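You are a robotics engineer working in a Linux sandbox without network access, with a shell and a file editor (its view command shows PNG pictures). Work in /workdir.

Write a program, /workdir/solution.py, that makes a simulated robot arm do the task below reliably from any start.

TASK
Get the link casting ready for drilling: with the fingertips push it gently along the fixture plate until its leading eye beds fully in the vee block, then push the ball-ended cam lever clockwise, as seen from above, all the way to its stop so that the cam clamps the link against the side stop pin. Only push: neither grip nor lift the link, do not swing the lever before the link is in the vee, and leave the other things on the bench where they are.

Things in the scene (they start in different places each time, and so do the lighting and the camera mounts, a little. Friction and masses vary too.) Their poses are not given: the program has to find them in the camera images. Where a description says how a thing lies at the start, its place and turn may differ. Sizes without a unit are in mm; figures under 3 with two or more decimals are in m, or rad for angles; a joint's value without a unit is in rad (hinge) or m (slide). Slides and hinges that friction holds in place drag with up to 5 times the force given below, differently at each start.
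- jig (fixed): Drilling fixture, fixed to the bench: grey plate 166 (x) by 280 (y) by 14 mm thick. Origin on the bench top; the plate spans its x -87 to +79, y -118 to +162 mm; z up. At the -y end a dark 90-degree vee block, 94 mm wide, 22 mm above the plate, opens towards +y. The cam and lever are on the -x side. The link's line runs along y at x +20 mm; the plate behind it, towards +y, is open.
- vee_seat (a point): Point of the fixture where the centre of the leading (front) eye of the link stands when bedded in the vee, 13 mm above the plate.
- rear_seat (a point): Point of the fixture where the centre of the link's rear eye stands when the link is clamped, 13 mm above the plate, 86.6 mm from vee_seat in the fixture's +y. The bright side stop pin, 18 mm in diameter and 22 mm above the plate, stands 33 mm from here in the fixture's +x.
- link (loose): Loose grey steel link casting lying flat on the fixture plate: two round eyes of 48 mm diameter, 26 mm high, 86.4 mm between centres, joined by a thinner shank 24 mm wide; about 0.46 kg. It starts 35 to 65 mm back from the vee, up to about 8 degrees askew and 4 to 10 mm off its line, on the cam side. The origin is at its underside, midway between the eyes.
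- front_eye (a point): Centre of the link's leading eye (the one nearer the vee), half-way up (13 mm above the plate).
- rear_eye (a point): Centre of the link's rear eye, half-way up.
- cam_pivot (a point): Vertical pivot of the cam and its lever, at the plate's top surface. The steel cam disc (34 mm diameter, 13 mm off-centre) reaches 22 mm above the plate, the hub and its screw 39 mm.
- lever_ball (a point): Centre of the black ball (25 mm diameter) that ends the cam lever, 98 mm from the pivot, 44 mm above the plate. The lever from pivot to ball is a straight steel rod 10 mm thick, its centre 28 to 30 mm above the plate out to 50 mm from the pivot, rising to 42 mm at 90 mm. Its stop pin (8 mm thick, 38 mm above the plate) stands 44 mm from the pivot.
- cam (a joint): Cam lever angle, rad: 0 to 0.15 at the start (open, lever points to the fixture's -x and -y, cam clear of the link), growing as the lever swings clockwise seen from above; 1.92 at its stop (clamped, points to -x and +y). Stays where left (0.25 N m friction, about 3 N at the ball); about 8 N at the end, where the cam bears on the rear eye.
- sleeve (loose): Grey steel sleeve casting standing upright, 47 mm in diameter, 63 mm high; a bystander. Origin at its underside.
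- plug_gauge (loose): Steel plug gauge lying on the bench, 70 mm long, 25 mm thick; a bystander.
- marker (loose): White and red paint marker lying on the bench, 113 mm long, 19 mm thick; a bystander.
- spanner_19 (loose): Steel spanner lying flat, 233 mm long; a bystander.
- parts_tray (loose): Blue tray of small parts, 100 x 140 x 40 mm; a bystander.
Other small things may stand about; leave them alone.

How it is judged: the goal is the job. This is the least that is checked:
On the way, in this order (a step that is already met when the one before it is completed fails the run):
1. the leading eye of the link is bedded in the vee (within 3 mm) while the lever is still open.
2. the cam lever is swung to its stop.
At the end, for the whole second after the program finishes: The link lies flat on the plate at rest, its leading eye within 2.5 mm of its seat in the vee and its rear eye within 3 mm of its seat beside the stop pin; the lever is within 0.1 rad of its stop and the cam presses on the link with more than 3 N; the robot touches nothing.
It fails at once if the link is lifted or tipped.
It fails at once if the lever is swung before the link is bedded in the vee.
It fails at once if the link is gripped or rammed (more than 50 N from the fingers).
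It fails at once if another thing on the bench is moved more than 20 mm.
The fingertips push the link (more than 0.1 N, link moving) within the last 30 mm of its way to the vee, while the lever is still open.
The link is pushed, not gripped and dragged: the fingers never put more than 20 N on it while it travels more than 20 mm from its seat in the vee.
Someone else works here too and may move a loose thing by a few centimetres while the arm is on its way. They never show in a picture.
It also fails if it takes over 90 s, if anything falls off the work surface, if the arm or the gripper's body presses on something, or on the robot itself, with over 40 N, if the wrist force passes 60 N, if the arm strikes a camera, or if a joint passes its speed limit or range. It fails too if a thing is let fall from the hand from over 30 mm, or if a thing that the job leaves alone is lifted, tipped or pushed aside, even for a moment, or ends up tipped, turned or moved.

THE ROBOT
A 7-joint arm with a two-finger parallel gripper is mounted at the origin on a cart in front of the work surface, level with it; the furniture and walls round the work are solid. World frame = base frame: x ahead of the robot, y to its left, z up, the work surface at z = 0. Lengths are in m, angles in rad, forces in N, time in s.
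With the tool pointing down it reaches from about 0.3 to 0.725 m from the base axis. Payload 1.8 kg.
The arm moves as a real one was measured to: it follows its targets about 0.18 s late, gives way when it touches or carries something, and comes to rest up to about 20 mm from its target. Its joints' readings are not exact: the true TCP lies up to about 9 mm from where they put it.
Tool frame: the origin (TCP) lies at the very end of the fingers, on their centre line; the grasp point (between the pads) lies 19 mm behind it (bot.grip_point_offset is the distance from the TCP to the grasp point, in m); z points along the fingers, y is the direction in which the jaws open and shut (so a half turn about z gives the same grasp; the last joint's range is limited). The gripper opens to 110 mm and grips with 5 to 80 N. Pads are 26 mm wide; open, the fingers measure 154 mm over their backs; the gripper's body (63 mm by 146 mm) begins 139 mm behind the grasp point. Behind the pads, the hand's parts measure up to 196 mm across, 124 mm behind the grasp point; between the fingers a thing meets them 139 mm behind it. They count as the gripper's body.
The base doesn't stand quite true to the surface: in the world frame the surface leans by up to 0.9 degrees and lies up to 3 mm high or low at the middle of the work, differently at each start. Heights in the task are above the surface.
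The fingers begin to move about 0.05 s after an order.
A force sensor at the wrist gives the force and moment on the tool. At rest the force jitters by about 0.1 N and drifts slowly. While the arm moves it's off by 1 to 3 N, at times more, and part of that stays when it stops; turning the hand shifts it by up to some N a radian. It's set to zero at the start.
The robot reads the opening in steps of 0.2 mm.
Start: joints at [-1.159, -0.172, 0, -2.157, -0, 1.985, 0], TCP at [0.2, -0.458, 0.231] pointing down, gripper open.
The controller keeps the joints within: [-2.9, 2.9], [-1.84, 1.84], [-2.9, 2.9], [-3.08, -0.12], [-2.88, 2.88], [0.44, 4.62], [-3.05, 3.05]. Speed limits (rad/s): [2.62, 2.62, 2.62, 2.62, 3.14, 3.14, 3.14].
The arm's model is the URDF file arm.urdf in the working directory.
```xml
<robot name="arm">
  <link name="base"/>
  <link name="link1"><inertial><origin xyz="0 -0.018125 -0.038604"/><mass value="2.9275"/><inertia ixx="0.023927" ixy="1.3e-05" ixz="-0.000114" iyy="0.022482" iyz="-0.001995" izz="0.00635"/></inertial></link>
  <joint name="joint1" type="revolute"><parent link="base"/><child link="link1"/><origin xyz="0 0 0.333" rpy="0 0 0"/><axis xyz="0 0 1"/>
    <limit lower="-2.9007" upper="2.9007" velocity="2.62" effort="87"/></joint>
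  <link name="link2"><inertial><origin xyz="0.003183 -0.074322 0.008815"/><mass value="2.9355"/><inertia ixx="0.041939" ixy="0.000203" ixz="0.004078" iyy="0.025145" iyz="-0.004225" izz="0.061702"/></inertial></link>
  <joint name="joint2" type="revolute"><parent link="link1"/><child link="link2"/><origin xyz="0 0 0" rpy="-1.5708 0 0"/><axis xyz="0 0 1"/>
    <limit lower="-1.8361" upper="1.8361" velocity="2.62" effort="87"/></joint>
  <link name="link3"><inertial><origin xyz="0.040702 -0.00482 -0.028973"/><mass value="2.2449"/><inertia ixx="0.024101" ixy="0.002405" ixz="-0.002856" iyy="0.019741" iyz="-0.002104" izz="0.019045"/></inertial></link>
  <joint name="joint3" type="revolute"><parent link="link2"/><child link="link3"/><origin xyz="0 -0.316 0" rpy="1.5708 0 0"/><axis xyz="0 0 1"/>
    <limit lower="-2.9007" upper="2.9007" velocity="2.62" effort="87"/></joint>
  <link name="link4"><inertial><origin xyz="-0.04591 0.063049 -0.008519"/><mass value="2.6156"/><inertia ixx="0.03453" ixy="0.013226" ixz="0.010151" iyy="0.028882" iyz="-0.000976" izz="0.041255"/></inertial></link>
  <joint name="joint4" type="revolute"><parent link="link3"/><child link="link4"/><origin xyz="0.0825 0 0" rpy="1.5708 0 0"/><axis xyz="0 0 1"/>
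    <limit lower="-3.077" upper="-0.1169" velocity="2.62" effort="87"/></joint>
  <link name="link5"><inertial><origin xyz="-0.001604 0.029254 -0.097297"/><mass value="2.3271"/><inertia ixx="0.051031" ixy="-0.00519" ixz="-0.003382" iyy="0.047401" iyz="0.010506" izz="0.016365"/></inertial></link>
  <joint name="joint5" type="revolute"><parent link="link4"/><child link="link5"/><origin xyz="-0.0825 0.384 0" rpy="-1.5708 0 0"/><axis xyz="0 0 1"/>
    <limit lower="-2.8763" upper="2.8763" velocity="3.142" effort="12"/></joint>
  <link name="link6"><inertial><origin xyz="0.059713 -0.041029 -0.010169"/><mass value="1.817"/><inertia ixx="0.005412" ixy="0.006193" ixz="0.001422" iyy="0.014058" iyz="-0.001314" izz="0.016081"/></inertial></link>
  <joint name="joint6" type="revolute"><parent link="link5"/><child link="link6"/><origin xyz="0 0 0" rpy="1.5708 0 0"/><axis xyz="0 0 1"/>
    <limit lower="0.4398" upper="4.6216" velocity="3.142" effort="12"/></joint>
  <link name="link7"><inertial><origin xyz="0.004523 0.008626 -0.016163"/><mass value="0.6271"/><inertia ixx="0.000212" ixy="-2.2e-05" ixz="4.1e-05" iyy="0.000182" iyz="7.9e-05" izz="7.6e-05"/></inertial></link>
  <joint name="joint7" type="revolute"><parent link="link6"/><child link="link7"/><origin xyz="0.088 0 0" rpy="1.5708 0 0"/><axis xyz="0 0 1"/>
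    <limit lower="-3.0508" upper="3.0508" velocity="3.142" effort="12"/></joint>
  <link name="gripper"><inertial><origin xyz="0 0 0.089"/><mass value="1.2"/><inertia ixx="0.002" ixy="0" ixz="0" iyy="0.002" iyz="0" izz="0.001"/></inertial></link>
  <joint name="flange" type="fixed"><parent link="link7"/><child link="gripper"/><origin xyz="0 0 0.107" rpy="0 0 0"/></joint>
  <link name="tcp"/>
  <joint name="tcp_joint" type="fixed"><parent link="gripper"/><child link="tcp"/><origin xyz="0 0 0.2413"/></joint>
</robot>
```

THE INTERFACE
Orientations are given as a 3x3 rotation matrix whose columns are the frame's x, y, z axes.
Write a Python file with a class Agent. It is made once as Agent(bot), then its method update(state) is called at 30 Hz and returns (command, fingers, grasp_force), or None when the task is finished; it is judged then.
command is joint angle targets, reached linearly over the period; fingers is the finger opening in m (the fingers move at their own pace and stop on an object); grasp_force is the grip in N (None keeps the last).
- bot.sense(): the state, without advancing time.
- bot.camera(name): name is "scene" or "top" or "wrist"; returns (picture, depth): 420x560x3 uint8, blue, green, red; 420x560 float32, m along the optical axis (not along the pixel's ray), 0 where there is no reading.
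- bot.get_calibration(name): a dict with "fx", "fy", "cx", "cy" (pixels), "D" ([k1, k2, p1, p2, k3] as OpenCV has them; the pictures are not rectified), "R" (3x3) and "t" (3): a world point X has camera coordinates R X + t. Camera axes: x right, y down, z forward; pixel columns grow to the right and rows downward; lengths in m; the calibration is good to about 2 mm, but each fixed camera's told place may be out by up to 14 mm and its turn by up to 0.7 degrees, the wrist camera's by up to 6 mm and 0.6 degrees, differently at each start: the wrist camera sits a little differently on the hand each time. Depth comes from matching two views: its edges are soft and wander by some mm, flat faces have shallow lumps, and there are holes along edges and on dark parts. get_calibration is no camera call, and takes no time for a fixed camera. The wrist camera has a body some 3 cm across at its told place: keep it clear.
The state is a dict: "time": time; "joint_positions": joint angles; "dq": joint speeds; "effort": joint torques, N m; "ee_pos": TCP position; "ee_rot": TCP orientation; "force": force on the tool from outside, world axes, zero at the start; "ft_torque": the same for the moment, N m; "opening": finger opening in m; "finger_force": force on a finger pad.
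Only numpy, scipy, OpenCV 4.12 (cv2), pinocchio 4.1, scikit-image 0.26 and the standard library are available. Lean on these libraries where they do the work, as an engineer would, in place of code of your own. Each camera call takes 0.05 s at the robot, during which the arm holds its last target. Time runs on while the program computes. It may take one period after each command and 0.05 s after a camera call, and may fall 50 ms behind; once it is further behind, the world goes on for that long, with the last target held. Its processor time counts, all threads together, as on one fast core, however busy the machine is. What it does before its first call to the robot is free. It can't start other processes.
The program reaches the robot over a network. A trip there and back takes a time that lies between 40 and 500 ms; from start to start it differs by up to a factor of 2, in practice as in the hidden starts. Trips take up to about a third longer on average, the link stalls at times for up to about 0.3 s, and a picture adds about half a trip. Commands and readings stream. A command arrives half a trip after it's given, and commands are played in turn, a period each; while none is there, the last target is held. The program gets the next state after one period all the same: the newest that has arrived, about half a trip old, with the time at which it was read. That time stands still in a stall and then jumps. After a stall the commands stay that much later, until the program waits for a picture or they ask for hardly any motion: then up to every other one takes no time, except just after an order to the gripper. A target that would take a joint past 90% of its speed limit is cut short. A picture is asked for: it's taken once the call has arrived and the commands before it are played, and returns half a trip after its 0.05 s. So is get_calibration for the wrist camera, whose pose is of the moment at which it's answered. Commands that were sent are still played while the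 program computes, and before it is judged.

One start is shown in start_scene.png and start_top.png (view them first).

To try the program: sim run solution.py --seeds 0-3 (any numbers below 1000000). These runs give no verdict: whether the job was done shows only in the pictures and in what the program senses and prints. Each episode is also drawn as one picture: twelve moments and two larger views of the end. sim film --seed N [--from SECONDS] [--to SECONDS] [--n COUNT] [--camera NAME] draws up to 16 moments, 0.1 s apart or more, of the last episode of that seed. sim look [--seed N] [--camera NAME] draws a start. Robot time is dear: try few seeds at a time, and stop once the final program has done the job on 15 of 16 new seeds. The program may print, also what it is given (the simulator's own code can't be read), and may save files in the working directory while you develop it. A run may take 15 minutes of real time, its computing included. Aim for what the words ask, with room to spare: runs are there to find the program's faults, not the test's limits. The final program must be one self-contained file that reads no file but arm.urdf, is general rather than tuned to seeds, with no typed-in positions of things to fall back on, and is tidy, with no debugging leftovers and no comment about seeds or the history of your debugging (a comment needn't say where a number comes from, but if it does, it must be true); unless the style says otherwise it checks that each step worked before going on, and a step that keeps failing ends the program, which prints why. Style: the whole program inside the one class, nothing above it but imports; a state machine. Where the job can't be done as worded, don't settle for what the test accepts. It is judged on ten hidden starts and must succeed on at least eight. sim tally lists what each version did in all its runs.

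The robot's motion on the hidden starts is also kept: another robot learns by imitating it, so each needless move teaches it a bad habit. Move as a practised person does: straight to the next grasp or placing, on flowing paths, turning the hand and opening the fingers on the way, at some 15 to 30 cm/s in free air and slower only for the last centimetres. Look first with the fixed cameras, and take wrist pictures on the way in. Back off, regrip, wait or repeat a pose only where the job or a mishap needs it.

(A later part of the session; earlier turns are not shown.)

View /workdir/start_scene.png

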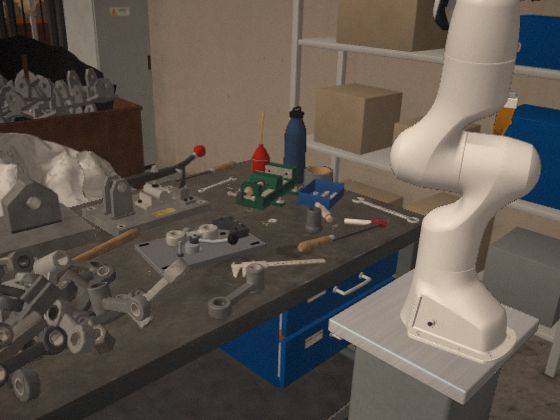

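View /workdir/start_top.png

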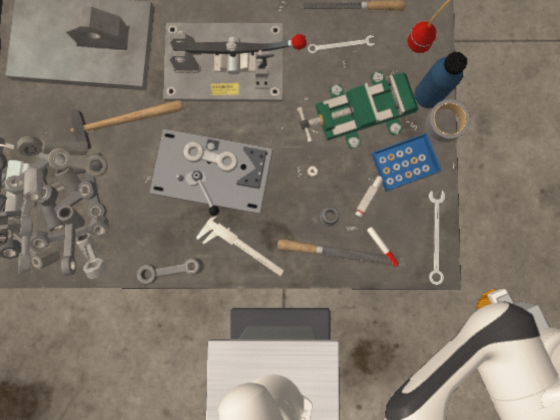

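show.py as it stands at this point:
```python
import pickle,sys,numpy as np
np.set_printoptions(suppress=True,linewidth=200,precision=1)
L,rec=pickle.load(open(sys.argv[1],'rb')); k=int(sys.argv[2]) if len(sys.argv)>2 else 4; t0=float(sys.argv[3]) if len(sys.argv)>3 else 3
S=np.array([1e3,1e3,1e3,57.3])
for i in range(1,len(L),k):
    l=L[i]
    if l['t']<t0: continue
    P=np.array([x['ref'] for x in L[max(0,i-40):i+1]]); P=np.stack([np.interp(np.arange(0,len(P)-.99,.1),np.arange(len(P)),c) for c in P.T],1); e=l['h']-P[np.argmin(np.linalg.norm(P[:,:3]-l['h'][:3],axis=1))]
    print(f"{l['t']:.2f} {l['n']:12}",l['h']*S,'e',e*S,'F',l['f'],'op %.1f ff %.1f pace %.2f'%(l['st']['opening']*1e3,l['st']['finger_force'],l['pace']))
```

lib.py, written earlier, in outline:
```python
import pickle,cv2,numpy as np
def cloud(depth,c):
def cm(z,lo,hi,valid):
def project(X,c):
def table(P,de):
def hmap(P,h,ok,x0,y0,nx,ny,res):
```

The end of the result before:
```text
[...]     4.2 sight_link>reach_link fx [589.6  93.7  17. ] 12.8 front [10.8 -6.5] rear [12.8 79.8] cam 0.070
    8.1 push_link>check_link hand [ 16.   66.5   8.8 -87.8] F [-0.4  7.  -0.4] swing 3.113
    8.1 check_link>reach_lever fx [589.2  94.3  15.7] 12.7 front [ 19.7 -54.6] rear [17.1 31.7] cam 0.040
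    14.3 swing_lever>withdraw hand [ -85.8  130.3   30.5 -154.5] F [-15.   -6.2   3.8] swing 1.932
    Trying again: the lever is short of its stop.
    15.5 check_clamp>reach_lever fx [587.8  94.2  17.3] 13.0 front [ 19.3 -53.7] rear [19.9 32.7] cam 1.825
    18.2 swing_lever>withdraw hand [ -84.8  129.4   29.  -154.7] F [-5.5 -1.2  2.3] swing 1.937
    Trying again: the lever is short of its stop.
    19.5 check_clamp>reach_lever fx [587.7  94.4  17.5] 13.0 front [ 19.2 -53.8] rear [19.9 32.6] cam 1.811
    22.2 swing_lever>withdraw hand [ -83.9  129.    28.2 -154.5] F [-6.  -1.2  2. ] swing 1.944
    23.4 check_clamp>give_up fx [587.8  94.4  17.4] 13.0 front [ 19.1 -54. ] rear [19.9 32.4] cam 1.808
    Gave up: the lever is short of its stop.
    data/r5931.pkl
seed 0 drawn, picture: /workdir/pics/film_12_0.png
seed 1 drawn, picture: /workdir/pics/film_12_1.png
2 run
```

```bash
cd /workdir; python show.py data/r5931.pkl 4 3.5 | head -130; cat > wp.py <<'E'
import pickle,sys,numpy as np,cv2
from lib import cm
rows=[]
for f in sys.argv[1:]:
    L,rec=pickle.load(open(f,'rb')); W=[r[2] for r in rec if r[0]=='camera' and r[1]=='wrist'][1:5]; r=[w[0] for w in W]; r+=[r[0]*0]*(4-len(r)); rows.append(np.hstack(r))
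cv2.imwrite('pics/a.png',np.vstack(rows))
E
python wp.py data/r8876.pkl data/r5931.pkl
```

View /workdir/pics/a.png

View /workdir/pics/film_12_0.png

```text
3.53 approach     [-47.5  35.9 107.  -88.4] e [ 0.4 -0.2 -0.8  0.2] F [-0.9  0.3 -0.3] op 20.0 ff 0.0 pace 1.00
3.67 approach     [-23.6  63.6 100.2 -88.9] e [ 0.9 -0.6 -1.4  0.2] F [ 0.2  0.4 -0.8] op 20.0 ff 0.0 pace 1.00
3.79 approach     [ -5.7  86.5  94.1 -89.3] e [ 0.2 -0.8 -2.2  0.2] F [ 1.3  0.7 -0.3] op 20.0 ff 0.0 pace 1.00
3.93 approach     [  7.4 104.6  88.9 -89.6] e [-0.5 -0.5 -3.1  0.2] F [ 0.4  1.1 -0.9] op 20.0 ff 0.0 pace 1.00
4.07 approach     [ 13.4 113.   86.3 -89.7] e [-0.9 -0.2 -3.8  0.3] F [ 0.5  1.1 -0.5] op 20.0 ff 0.0 pace 1.00
4.19 sight_link   [  6.4 138.6  79.3 -90.6] e [ 0.8  1.7 -4.1  0.3] F [0. 0. 0.] op 20.0 ff 0.0 pace 1.00
4.64 reach_link   [  6.3 138.6  79.4 -90.6] e [ 0.4  2.3 -2.4  0.3] F [-0.2 -0.   0. ] op 20.0 ff 0.0 pace 1.00
4.78 reach_link   [  6.3 138.6  79.3 -90.6] e [ 0.1  2.8 -0.9  0.3] F [-0.2 -0.   0.1] op 20.0 ff 0.0 pace 1.00
4.89 reach_link   [  5.6 138.4  77.2 -90.7] e [-1.1  3.2 -1.2  0.2] F [-0.2 -0.   1.3] op 20.0 ff 0.0 pace 1.00
5.03 reach_link   [  7.8 135.   63.7 -91.2] e [-1.8  3.9 -1.5 -0.1] F [-0.5  0.1  1.4] op 20.0 ff 0.0 pace 1.00
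5.17 reach_link   [ 11.6 129.8  44.9 -91.5] e [-1.4  3.7 -0.7 -0.2] F [-0.  -0.5  0.1] op 20.0 ff 0.0 pace 1.00
5.31 reach_link   [ 12.9 127.9  31.1 -91.6] e [-1.   3.2  0.  -0.3] F [ 0.1 -0.2 -0.1] op 20.0 ff 0.0 pace 1.00
5.44 reach_link   [ 12.9 127.6  20.1 -91.6] e [-0.9  3.  -0.1 -0.2] F [-0.2 -0.2 -0.1] op 20.0 ff 0.0 pace 1.00
5.58 push_link    [ 13.2 126.4  12.1 -91.6] e [-0.6  3.  -1.1 -0.2] F [ 0.2  0.2 -0.2] op 20.0 ff 0.0 pace 1.00
5.70 push_link    [ 13.3 122.5   9.3 -91.6] e [-0.5  1.  -1.5 -0.2] F [-0.3  0.2 -0.2] op 20.0 ff 0.0 pace 1.00
5.84 push_link    [ 13.6 116.3   8.8 -91.4] e [-0.1  0.  -1.2 -0.1] F [-0.1 -0.   0.2] op 20.0 ff 0.0 pace 1.00
5.97 push_link    [ 14.1 111.5   8.7 -91. ] e [ 0.3 -0.1 -1.3  0. ] F [-0.7  0.8  0.1] op 20.0 ff 0.1 pace 1.00
6.11 push_link    [ 14.6 107.5   8.7 -90.5] e [ 0.6  0.  -1.3  0.2] F [-0.1  0.8  0.3] op 20.0 ff 0.3 pace 1.00
6.24 push_link    [ 15.  102.8   8.6 -90.1] e [ 0.8  0.  -1.4  0.2] F [-0.3  1.1  0.6] op 20.0 ff 0.4 pace 1.00
6.38 push_link    [ 15.2  97.6   8.5 -89.7] e [ 0.7  0.  -1.5  0.2] F [-0.5  1.   0.2] op 20.0 ff 0.4 pace 1.00
6.49 push_link    [ 15.2  92.7   8.6 -89.4] e [ 0.5  0.1 -1.4  0.1] F [ 0.1  0.6 -0.1] op 20.0 ff 0.4 pace 1.00
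6.64 push_link    [ 15.   86.6   8.5 -88.9] e [ 0.   0.1 -1.5  0.1] F [-0.2  0.7 -0. ] op 20.0 ff 0.4 pace 1.00
6.78 push_link    [ 15.2  81.7   8.5 -88.5] e [-0.1 -0.1 -1.5  0. ] F [-0.4  0.5  0.1] op 20.0 ff 0.3 pace 1.00
6.90 push_link    [ 15.4  78.2   8.5 -88.3] e [ 0.1 -0.  -1.5 -0.1] F [-0.1  0.6 -0.3] op 20.0 ff 0.3 pace 1.00
7.04 push_link    [ 15.7  75.6   8.5 -88.5] e [ 0.2 -0.  -1.5 -0.4] F [ 0.   0.6 -0.1] op 20.0 ff 0.3 pace 1.00
7.17 push_link    [ 15.8  73.5   8.6 -88.5] e [ 0.2  0.  -1.4 -0.4] F [-0.3  0.8 -0.2] op 20.0 ff 0.3 pace 1.00
7.30 push_link    [ 15.9  71.4   8.6 -88.3] e [ 0.2  0.  -1.4 -0.3] F [-0.4  0.5 -0.4] op 20.0 ff 0.3 pace 1.00
7.44 push_link    [ 15.8  68.8   8.7 -88.2] e [ 0.1  0.  -1.3 -0.2] F [-0.5  1.  -0.2] op 20.0 ff 0.6 pace 1.00
7.58 push_link    [ 16.   67.1   8.8 -88.1] e [ 0.2  0.  -1.2 -0.1] F [-0.5  3.2 -0.3] op 20.0 ff 1.8 pace 1.00
7.71 push_link    [ 16.   67.2   8.8 -88.1] e [ 0.2  0.  -1.2 -0. ] F [-0.4  3.4 -0.4] op 20.0 ff 1.6 pace 1.00
7.84 push_link    [ 16.   66.9   8.8 -88. ] e [ 0.2  0.  -1.2  0. ] F [-0.4  4.7 -0.3] op 20.0 ff 2.3 pace 1.00
7.97 push_link    [ 16.   66.6   8.8 -87.9] e [ 0.2  0.  -1.2  0.2] F [-0.3  6.  -0.4] op 20.0 ff 3.0 pace 1.00
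8.11 check_link   [ 16.2  66.6   9.8 -87.5] e [ 0.4 -0.  -0.2  0.5] F [0. 0. 0.] op 20.0 ff 3.6 pace 1.00
8.53 reach_lever  [ 16.1  67.9   9.9 -87.4] e [ 0.3  0.  -0.1  0.7] F [ 0.1 -4.8  0.5] op 20.0 ff 0.0 pace 1.00
8.66 reach_lever  [ 16.2  67.2   9.9 -87.4] e [-0.   0.1 -0.2  0.2] F [ 0.1 -4.7  0.7] op 20.0 ff 0.4 pace 1.00
8.79 reach_lever  [ 16.1  68.3   9.8 -87.4] e [-0.1  0.  -0.4  0.2] F [ 0.3 -5.3  0.6] op 20.0 ff 0.0 pace 1.00
8.93 reach_lever  [ 15.9  72.2  10.  -87.5] e [-0.   0.3 -1.1  0.1] F [-0.1 -5.5  0.3] op 20.0 ff 0.0 pace 1.00
9.06 reach_lever  [ 17.2  77.2  15.3 -87.6] e [ 1.4  1.1 -0.3 -0. ] F [ 0.3 -5.3 -0.9] op 20.0 ff 0.0 pace 1.00
9.19 reach_lever  [ 18.3  79.   32.3 -87.5] e [2.5 0.5 0.1 0. ] F [ 0.3 -4.8  0.1] op 20.0 ff 0.0 pace 1.00
9.32 reach_lever  [ 16.7  76.6  53.8 -87. ] e [ 1.7 -0.9  0.   0.1] F [ 0.9 -4.4  1.4] op 20.0 ff 0.0 pace 1.00
9.46 reach_lever  [  8.9  66.9  66.1 -83.2] e [ 0.8 -1.5 -1.5  0.5] F [ 0.8 -3.8  1.4] op 20.0 ff 0.0 pace 1.00
9.59 reach_lever  [ -5.3  49.2  68.8 -76.3] e [ 0.8 -0.5 -1.3  0.3] F [ 0.5 -4.4  1.2] op 14.5 ff 0.0 pace 1.00
9.72 reach_lever  [-20.   29.6  69.1 -69. ] e [ 1.1 -0.6 -1.   0.1] F [ 0.6 -5.6  0.7] op 14.1 ff 0.0 pace 1.00
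9.86 reach_lever  [-34.5  10.4  69.4 -61.9] e [ 1.2 -0.8 -0.7  0. ] F [ 0.8 -5.6  1. ] op 14.1 ff 0.0 pace 1.00
9.99 reach_lever  [-49.4  -8.7  69.7 -54.5] e [ 0.9 -0.8 -0.4  0.2] F [ 0.4 -5.   0.2] op 14.1 ff 0.0 pace 1.00
10.12 reach_lever  [-63.8 -26.5  69.3 -47.6] e [ 0.5 -0.6 -0.2  0.2] F [ 0.7 -5.8  1.2] op 14.1 ff 0.0 pace 1.00
10.26 reach_lever  [-73.4 -37.5  65.1 -43.2] e [-0.2 -0.2  0.3  0.1] F [-0.2 -6.2  2. ] op 14.1 ff 0.0 pace 1.00
10.39 reach_lever  [-76.1 -39.9  56.4 -42.6] e [-1.2 -0.4  0.  -0. ] F [ 0.3 -5.8  1. ] op 14.1 ff 0.0 pace 1.00
10.53 reach_lever  [-76.4 -39.7  46.4 -42.5] e [-1.5 -0.2 -0.1 -0. ] F [ 0.4 -5.2  0.7] op 14.1 ff 0.0 pace 1.00
10.66 reach_lever  [-76.6 -39.5  37.1 -42.9] e [-1.4 -0.2  0.1 -0.3] F [ 0.7 -5.3  0.1] op 14.1 ff 0.0 pace 1.00
10.78 swing_lever  [-78.5 -38.6  32.4 -44.6] e [-1.4 -0.4  1.  -0.7] F [ 0.7 -5.   0.1] op 14.1 ff 0.0 pace 1.00
10.93 swing_lever  [-82.8 -35.5  30.5 -47.6] e [-0.4 -0.7  0.5 -0.1] F [ 0.8 -5.3  0.6] op 14.1 ff 0.0 pace 1.00
11.06 swing_lever  [-89.6 -30.2  28.8 -50.6] e [-0.3 -0.4 -1.2  1.8] F [ 0.4 -5.8  0.9] op 14.1 ff 0.9 pace 1.00
11.19 swing_lever  [-90.4 -28.6  29.  -53.9] e [ 0.1  0.1 -1.  -0.6] F [  3.3 -10.   -1.1] op 14.1 ff 4.1 pace 1.00
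11.32 swing_lever  [-91.9 -28.2  29.  -57.8] e [-0.3 -0.4 -1.  -3.7] F [  4.4 -10.6  -0.8] op 14.1 ff 4.2 pace 1.00
11.46 swing_lever  [-98.  -22.3  28.9 -62. ] e [-0.4 -0.2 -1.1 -3.1] F [  3.9 -11.9  -0.1] op 14.1 ff 4.4 pace 0.99
11.59 swing_lever  [-106.4  -12.5   28.9  -66.7] e [-0.3 -0.2 -1.1 -0.5] F [  2.6 -12.1   0.2] op 14.1 ff 4.3 pace 1.00
11.72 swing_lever  [-114.1   -0.5   29.1  -72.6] e [-0.4 -0.3 -0.9  1.8] F [  2.6 -12.5  -0.4] op 14.1 ff 4.3 pace 1.00
11.85 swing_lever  [-119.7   10.8   29.3  -78.9] e [-0.5 -0.2 -0.7  2.5] F [  2.3 -12.1  -0.3] op 14.1 ff 4.3 pace 1.00
11.99 swing_lever  [-123.9   23.1   29.4  -86.6] e [-0.7 -0.1 -0.6  2.2] F [  1.6 -12.9  -0.4] op 14.1 ff 4.3 pace 1.00
12.12 swing_lever  [-126.4   34.6   29.5  -93.9] e [-1.  -0.1 -0.5  1.5] F [  0.8 -12.6  -1.1] op 14.1 ff 4.3 pace 1.00
12.26 swing_lever  [-127.6   46.3   29.7 -101.1] e [-1.2  0.  -0.3  1. ] F [ -0.7 -12.   -0.6] op 14.1 ff 4.3 pace 1.00
12.39 swing_lever  [-127.5   58.2   30.1 -108.1] e [-1.6 -0.   0.1  0.9] F [ -0.7 -12.7  -1.6] op 14.1 ff 4.4 pace 1.00
12.52 swing_lever  [-126.    68.8   30.1 -114.6] e [-1.7  0.3  0.1  0.3] F [ -2.7 -11.9  -0.8] op 14.1 ff 4.4 pace 1.00
12.66 swing_lever  [-122.7   81.2   30.2 -122. ] e [-1.6  0.6  0.2  0.1] F [ -4.3 -11.3  -0.1] op 14.1 ff 4.4 pace 1.00
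12.79 swing_lever  [-118.1   92.7   30.3 -128.7] e [-1.6  0.8  0.3  0.4] F [ -5.8 -10.8   0.1] op 14.1 ff 4.4 pace 1.00
12.93 swing_lever  [-112.8  102.7   30.4 -135.3] e [-1.6  0.9  0.4  0.2] F [-5.6 -9.8 -0. ] op 14.1 ff 4.4 pace 1.00
13.06 swing_lever  [-106.9  111.3   30.5 -141.1] e [-1.6  1.   0.5  0.3] F [-6.6 -8.7 -0.2] op 14.1 ff 4.4 pace 1.00
13.19 swing_lever  [-101.8  117.5   30.5 -145.5] e [-1.4  1.2  0.5  0.3] F [-7.  -7.9  0.4] op 14.1 ff 4.5 pace 1.00
13.32 swing_lever  [ -98.4  121.2   30.6 -148.6] e [-1.4  1.3  0.6  0. ] F [-6.8 -7.2  0.5] op 14.1 ff 4.5 pace 1.00
13.46 swing_lever  [ -95.4  124.1   30.6 -151.3] e [-1.3  1.4  0.6 -0.4] F [-7.6 -7.   0.8] op 14.1 ff 4.6 pace 1.00
13.59 swing_lever  [ -92.7  126.5   30.6 -153.5] e [-1.2  1.6  0.6 -0.8] F [-8.1 -6.8  0.8] op 14.1 ff 4.6 pace 1.00
13.72 swing_lever  [ -90.1  128.4   30.6 -154.8] e [-1.1  1.8  0.6 -1. ] F [-8.8 -6.4  1.4] op 14.1 ff 5.5 pace 1.00
13.86 swing_lever  [ -89.1  128.9   30.6 -154.9] e [-1.   1.7  0.6 -0.9] F [-10.2  -6.3   1.9] op 14.1 ff 6.3 pace 1.00
13.99 swing_lever  [ -88.1  129.3   30.7 -154.8] e [-0.8  1.7  0.7 -0.6] F [-11.8  -6.2   2.6] op 14.1 ff 7.2 pace 0.95
14.12 swing_lever  [ -86.3  130.1   30.5 -154.6] e [-0.7  1.7  0.5 -0.3] F [-14.1  -6.5   4.2] op 14.1 ff 8.7 pace 0.85
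14.26 swing_lever  [ -85.8  130.4   30.6 -154.5] e [-0.8  1.7  0.6 -0.3] F [-14.9  -6.3   4. ] op 14.1 ff 8.8 pace 0.74
14.39 withdraw     [ -85.7  130.4   30.6 -154.5] e [ 0.1  0.   0.1 -0. ] F [-15.1  -6.3   3.6] op 14.1 ff 8.9 pace 1.00
14.53 withdraw     [ -85.5  130.5   30.6 -154.5] e [0.2 0.2 0.1 0. ] F [-14.9  -6.2   3.1] op 14.1 ff 8.8 pace 1.00
14.66 withdraw     [ -89.   129.4   29.3 -154.6] e [-0.5  0.4 -1.8 -0. ] F [-1.5 -5.1  1. ] op 14.1 ff 0.1 pace 1.00
14.78 withdraw     [ -91.3  128.5   29.8 -154.6] e [-0.9  0.3 -1.8 -0.1] F [ 0.  -5.2  0.4] op 14.1 ff 0.0 pace 1.00
14.93 withdraw     [ -95.1  127.    34.1 -154.7] e [-1.4  0.4 -0.7 -0.2] F [-0.5 -5.3 -0.2] op 14.1 ff 0.0 pace 1.00
15.06 withdraw     [ -96.3  126.4   48.  -154.7] e [-0.3  1.   0.1 -0.2] F [-0.4 -5.2 -0.3] op 14.1 ff 0.0 pace 1.00
15.19 withdraw     [ -96.8  126.    70.4 -154.8] e [-0.5  0.8  0.1 -0.2] F [-0.5 -5.4 -0.2] op 14.1 ff 0.0 pace 1.00
15.32 withdraw     [ -97.4  125.6   93.1 -154.8] e [-1.   0.4  0.1 -0.3] F [-0.2 -5.1  0.7] op 14.1 ff 0.0 pace 1.00
15.45 withdraw     [ -98.2  125.3  106.6 -154.8] e [-1.6  0.1  0.  -0.3] F [-0.2 -5.4  2. ] op 14.1 ff 0.0 pace 1.00
15.53 check_clamp  [ -96.   124.8  109.9 -154.9] e [-0.1 -0.3  0.1 -0.3] F [0. 0. 0.] op 14.1 ff 0.0 pace 1.00
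16.03 reach_lever  [ -96.   124.8  110.  -154.9] e [-0.1 -0.3  0.1 -0.3] F [-0.3 -0.  -0.5] op 14.1 ff 0.0 pace 1.00
16.17 reach_lever  [ -96.1  124.8  109.9 -154.8] e [-0.1 -0.3  0.1 -0.2] F [-0.1  0.1 -0.3] op 14.1 ff 0.0 pace 1.00
16.29 reach_lever  [ -98.1  124.1  106.3 -153.8] e [-1.6 -1.1 -0.1  0.7] F [0.3 0.5 0.9] op 14.1 ff 0.0 pace 1.00
16.43 reach_lever  [-100.8  120.9   92.  -150.1] e [-2.7  0.5  0.3  0.2] F [0.1 0.1 0.7] op 14.1 ff 0.0 pace 1.00
16.57 reach_lever  [-102.3  116.4   72.1 -145.8] e [-1.5  0.   0.1  0.3] F [-0.5 -0.3 -1. ] op 14.1 ff 0.0 pace 1.00
16.70 reach_lever  [-102.6  114.9   58.4 -144.8] e [-1.  -0.2  0.1  0. ] F [-0.1 -0.5 -0.6] op 14.1 ff 0.0 pace 1.00
16.83 reach_lever  [-102.6  115.1   47.5 -144.8] e [-1.1  0.1 -0.1 -0. ] F [ 0.2  0.  -0.5] op 14.1 ff 0.0 pace 1.00
16.97 reach_lever  [-102.3  115.4   37.6 -144.9] e [-0.8  0.3 -0.1 -0. ] F [-0.1 -0.3 -0.2] op 14.1 ff 0.0 pace 1.00
17.10 swing_lever  [-100.8  116.1   31.5 -146. ] e [-0.3 -0.1 -0.2 -0.3] F [-0.1 -0.2 -0.8] op 14.1 ff 0.0 pace 1.00
17.23 swing_lever  [ -98.6  118.5   30.1 -147.9] e [-0.1  0.2  0.  -0.6] F [ 0.1  0.1 -1. ] op 14.1 ff 0.0 pace 1.00
17.37 swing_lever  [ -94.8  122.3   30.3 -150.3] e [-0.2  0.2  0.3  0.1] F [ 0.  -0.4 -0.9] op 14.1 ff 0.0 pace 1.00
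17.50 swing_lever  [ -91.3  125.7   30.3 -152.5] e [-0.2  0.3  0.3  0.5] F [ 0.2 -0.1 -0.4] op 14.1 ff 0.0 pace 1.00
17.63 swing_lever  [ -88.   128.1   30.1 -154.2] e [-0.3  0.6  0.1  0.1] F [-0.1  0.  -0.4] op 14.1 ff 0.0 pace 1.00
17.77 swing_lever  [ -86.2  129.1   29.6 -154.8] e [-0.3  0.8 -0.4 -0.3] F [-0.9  0.1  0.1] op 14.1 ff 0.6 pace 1.00
17.90 swing_lever  [ -85.8  129.4   29.3 -154.8] e [-0.3  0.8 -0.7 -0.3] F [-1.9 -0.2  0.8] op 14.1 ff 1.2 pace 1.00
18.03 swing_lever  [ -85.4  129.4   29.3 -154.7] e [-0.3  0.7 -0.8 -0.2] F [-3.6 -0.7  1.3] op 14.1 ff 2.0 pace 0.91
18.17 swing_lever  [ -84.9  129.4   29.  -154.7] e [-0.2  0.5 -1.  -0.2] F [-5.4 -1.1  2.1] op 14.1 ff 3.0 pace 0.76
18.30 withdraw     [ -84.9  129.4   29.  -154.7] e [-0.  -0.  -0.1 -0. ] F [-5.7 -1.3  2.4] op 14.1 ff 3.0 pace 1.00
18.43 withdraw     [ -84.9  129.5   28.9 -154.6] e [-0.   0.  -0.1  0. ] F [-5.7 -1.6  2.9] op 14.1 ff 3.4 pace 1.00
18.57 withdraw     [ -86.2  129.3   28.1 -154.6] e [-0.4  0.3 -1.1  0. ] F [-1.2 -0.3  0.9] op 14.1 ff 0.4 pace 1.00
18.69 withdraw     [ -88.3  128.9   28.5 -154.6] e [-0.7  0.8 -1.1  0. ] F [ 0.3 -0.2 -0.2] op 14.1 ff 0.0 pace 1.00
18.83 withdraw     [ -92.2  127.1   32.4 -154.8] e [-0.2  1.1  0.3 -0.1] F [-0.2 -0.1 -1. ] op 14.1 ff 0.0 pace 1.00
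18.97 withdraw     [ -93.4  126.3   46.  -154.8] e [ 1.7  1.7  0.1 -0.2] F [-0.3 -0.2 -1.3] op 14.1 ff 0.0 pace 1.00
19.10 withdraw     [ -93.7  125.6   68.3 -154.9] e [ 1.7  1.3  0.1 -0.2] F [-0.2  0.  -0.9] op 14.1 ff 0.0 pace 1.00
19.23 withdraw     [ -94.3  125.    91.  -154.9] e [ 1.2  0.6  0.2 -0.2] F [ 0.2 -0.6  0.3] op 14.1 ff 0.0 pace 1.00
19.37 withdraw     [ -95.4  124.4  105.3 -154.9] e [ 0.2  0.1  0.1 -0.3] F [ 0.2 -0.4  0.8] op 14.1 ff 0.0 pace 1.00
19.49 check_clamp  [ -95.5  124.1  108.2 -154.9] e [ 0.2 -0.2  0.  -0.3] F [0. 0. 0.] op 14.1 ff 0.0 pace 1.00
19.94 reach_lever  [ -95.5  124.2  108.2 -154.9] e [ 0.2 -0.1  0.  -0.3] F [-0.1 -0.  -0.4] op 14.1 ff 0.0 pace 1.00
20.07 reach_lever  [ -95.5  124.1  108.1 -154.8] e [ 0.1 -0.2 -0.1 -0.2] F [-0.2  0.1 -0.1] op 14.1 ff 0.0 pace 1.00
20.21 reach_lever  [ -98.   122.9  103.1 -153.3] e [-1.5  0.4  0.1 -0.3] F [0.1 0.9 1.2] op 14.1 ff 0.0 pace 1.00
20.34 reach_lever  [-100.8  119.    87.7 -149.1] e [-1.8  0.3  0.1 -0. ] F [0.2 0.5 0.3] op 14.1 ff 0.0 pace 1.00
20.48 reach_lever  [-102.5  114.9   69.8 -144.8] e [-0.8 -0.2 -0.   0.3] F [ 0.1 -0.2 -1.1] op 14.1 ff 0.0 pace 1.00
20.61 reach_lever  [-103.   113.5   56.8 -143.7] e [-0.6 -0.5 -0.1  0.3] F [-0.2 -0.5 -0.6] op 14.1 ff 0.0 pace 1.00
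20.74 reach_lever  [-103.3  113.8   45.9 -143.7] e [-0.8 -0.3 -0.   0.3] F [-0.1  0.1 -0.2] op 14.1 ff 0.0 pace 1.00
20.88 reach_lever  [-103.   114.    36.2 -143.9] e [-0.7 -0.2 -0.1  0.2] F [-0.5 -0.2 -0.8] op 14.1 ff 0.0 pace 1.00
21.01 swing_lever  [-101.4  114.8   30.5 -145.2] e [-0.3 -0.7 -0.7 -0. ] F [ 0.1  0.1 -0.6] op 14.1 ff 0.0 pace 1.00
21.14 swing_lever  [ -98.6  117.5   29.3 -147.5] e [ 0.2 -0.3 -0.7 -0.5] F [-0.1  0.  -0.7] op 14.1 ff 0.0 pace 1.00
21.27 swing_lever  [ -94.8  121.4   29.5 -149.9] e [ 0.4 -0.3 -0.5  0.1] F [ 0.   0.4 -0.6] op 14.1 ff 0.0 pace 1.00
21.41 swing_lever  [ -91.2  124.8   29.5 -152.1] e [ 0.2 -0.2 -0.5  0.7] F [-0.   0.  -0.2] op 14.1 ff 0.0 pace 1.00
21.54 swing_lever  [ -88.4  127.1   29.4 -153.9] e [-0.   0.1 -0.6  0.2] F [-0.1  0.4 -0.4] op 14.1 ff 0.0 pace 1.00
21.67 swing_lever  [ -86.   128.5   29.3 -154.6] e [-0.1  0.2 -0.7 -0.2] F [-0.9 -0.1  0.2] op 14.1 ff 0.7 pace 1.00
21.81 swing_lever  [ -85.6  128.8   28.7 -154.6] e [-0.2  0.3 -1.3 -0.2] F [-2.  -0.3  0.8] op 14.1 ff 1.2 pace 1.00
21.94 swing_lever  [ -84.5  129.1   28.6 -154.6] e [-0.1  0.1 -1.4 -0.1] F [-3.7 -0.9  0.9] op 14.1 ff 2.1 pace 0.94
Exception ignored on flushing sys.stdout:
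BrokenPipeError: [Errno 32] Broken pipe
```

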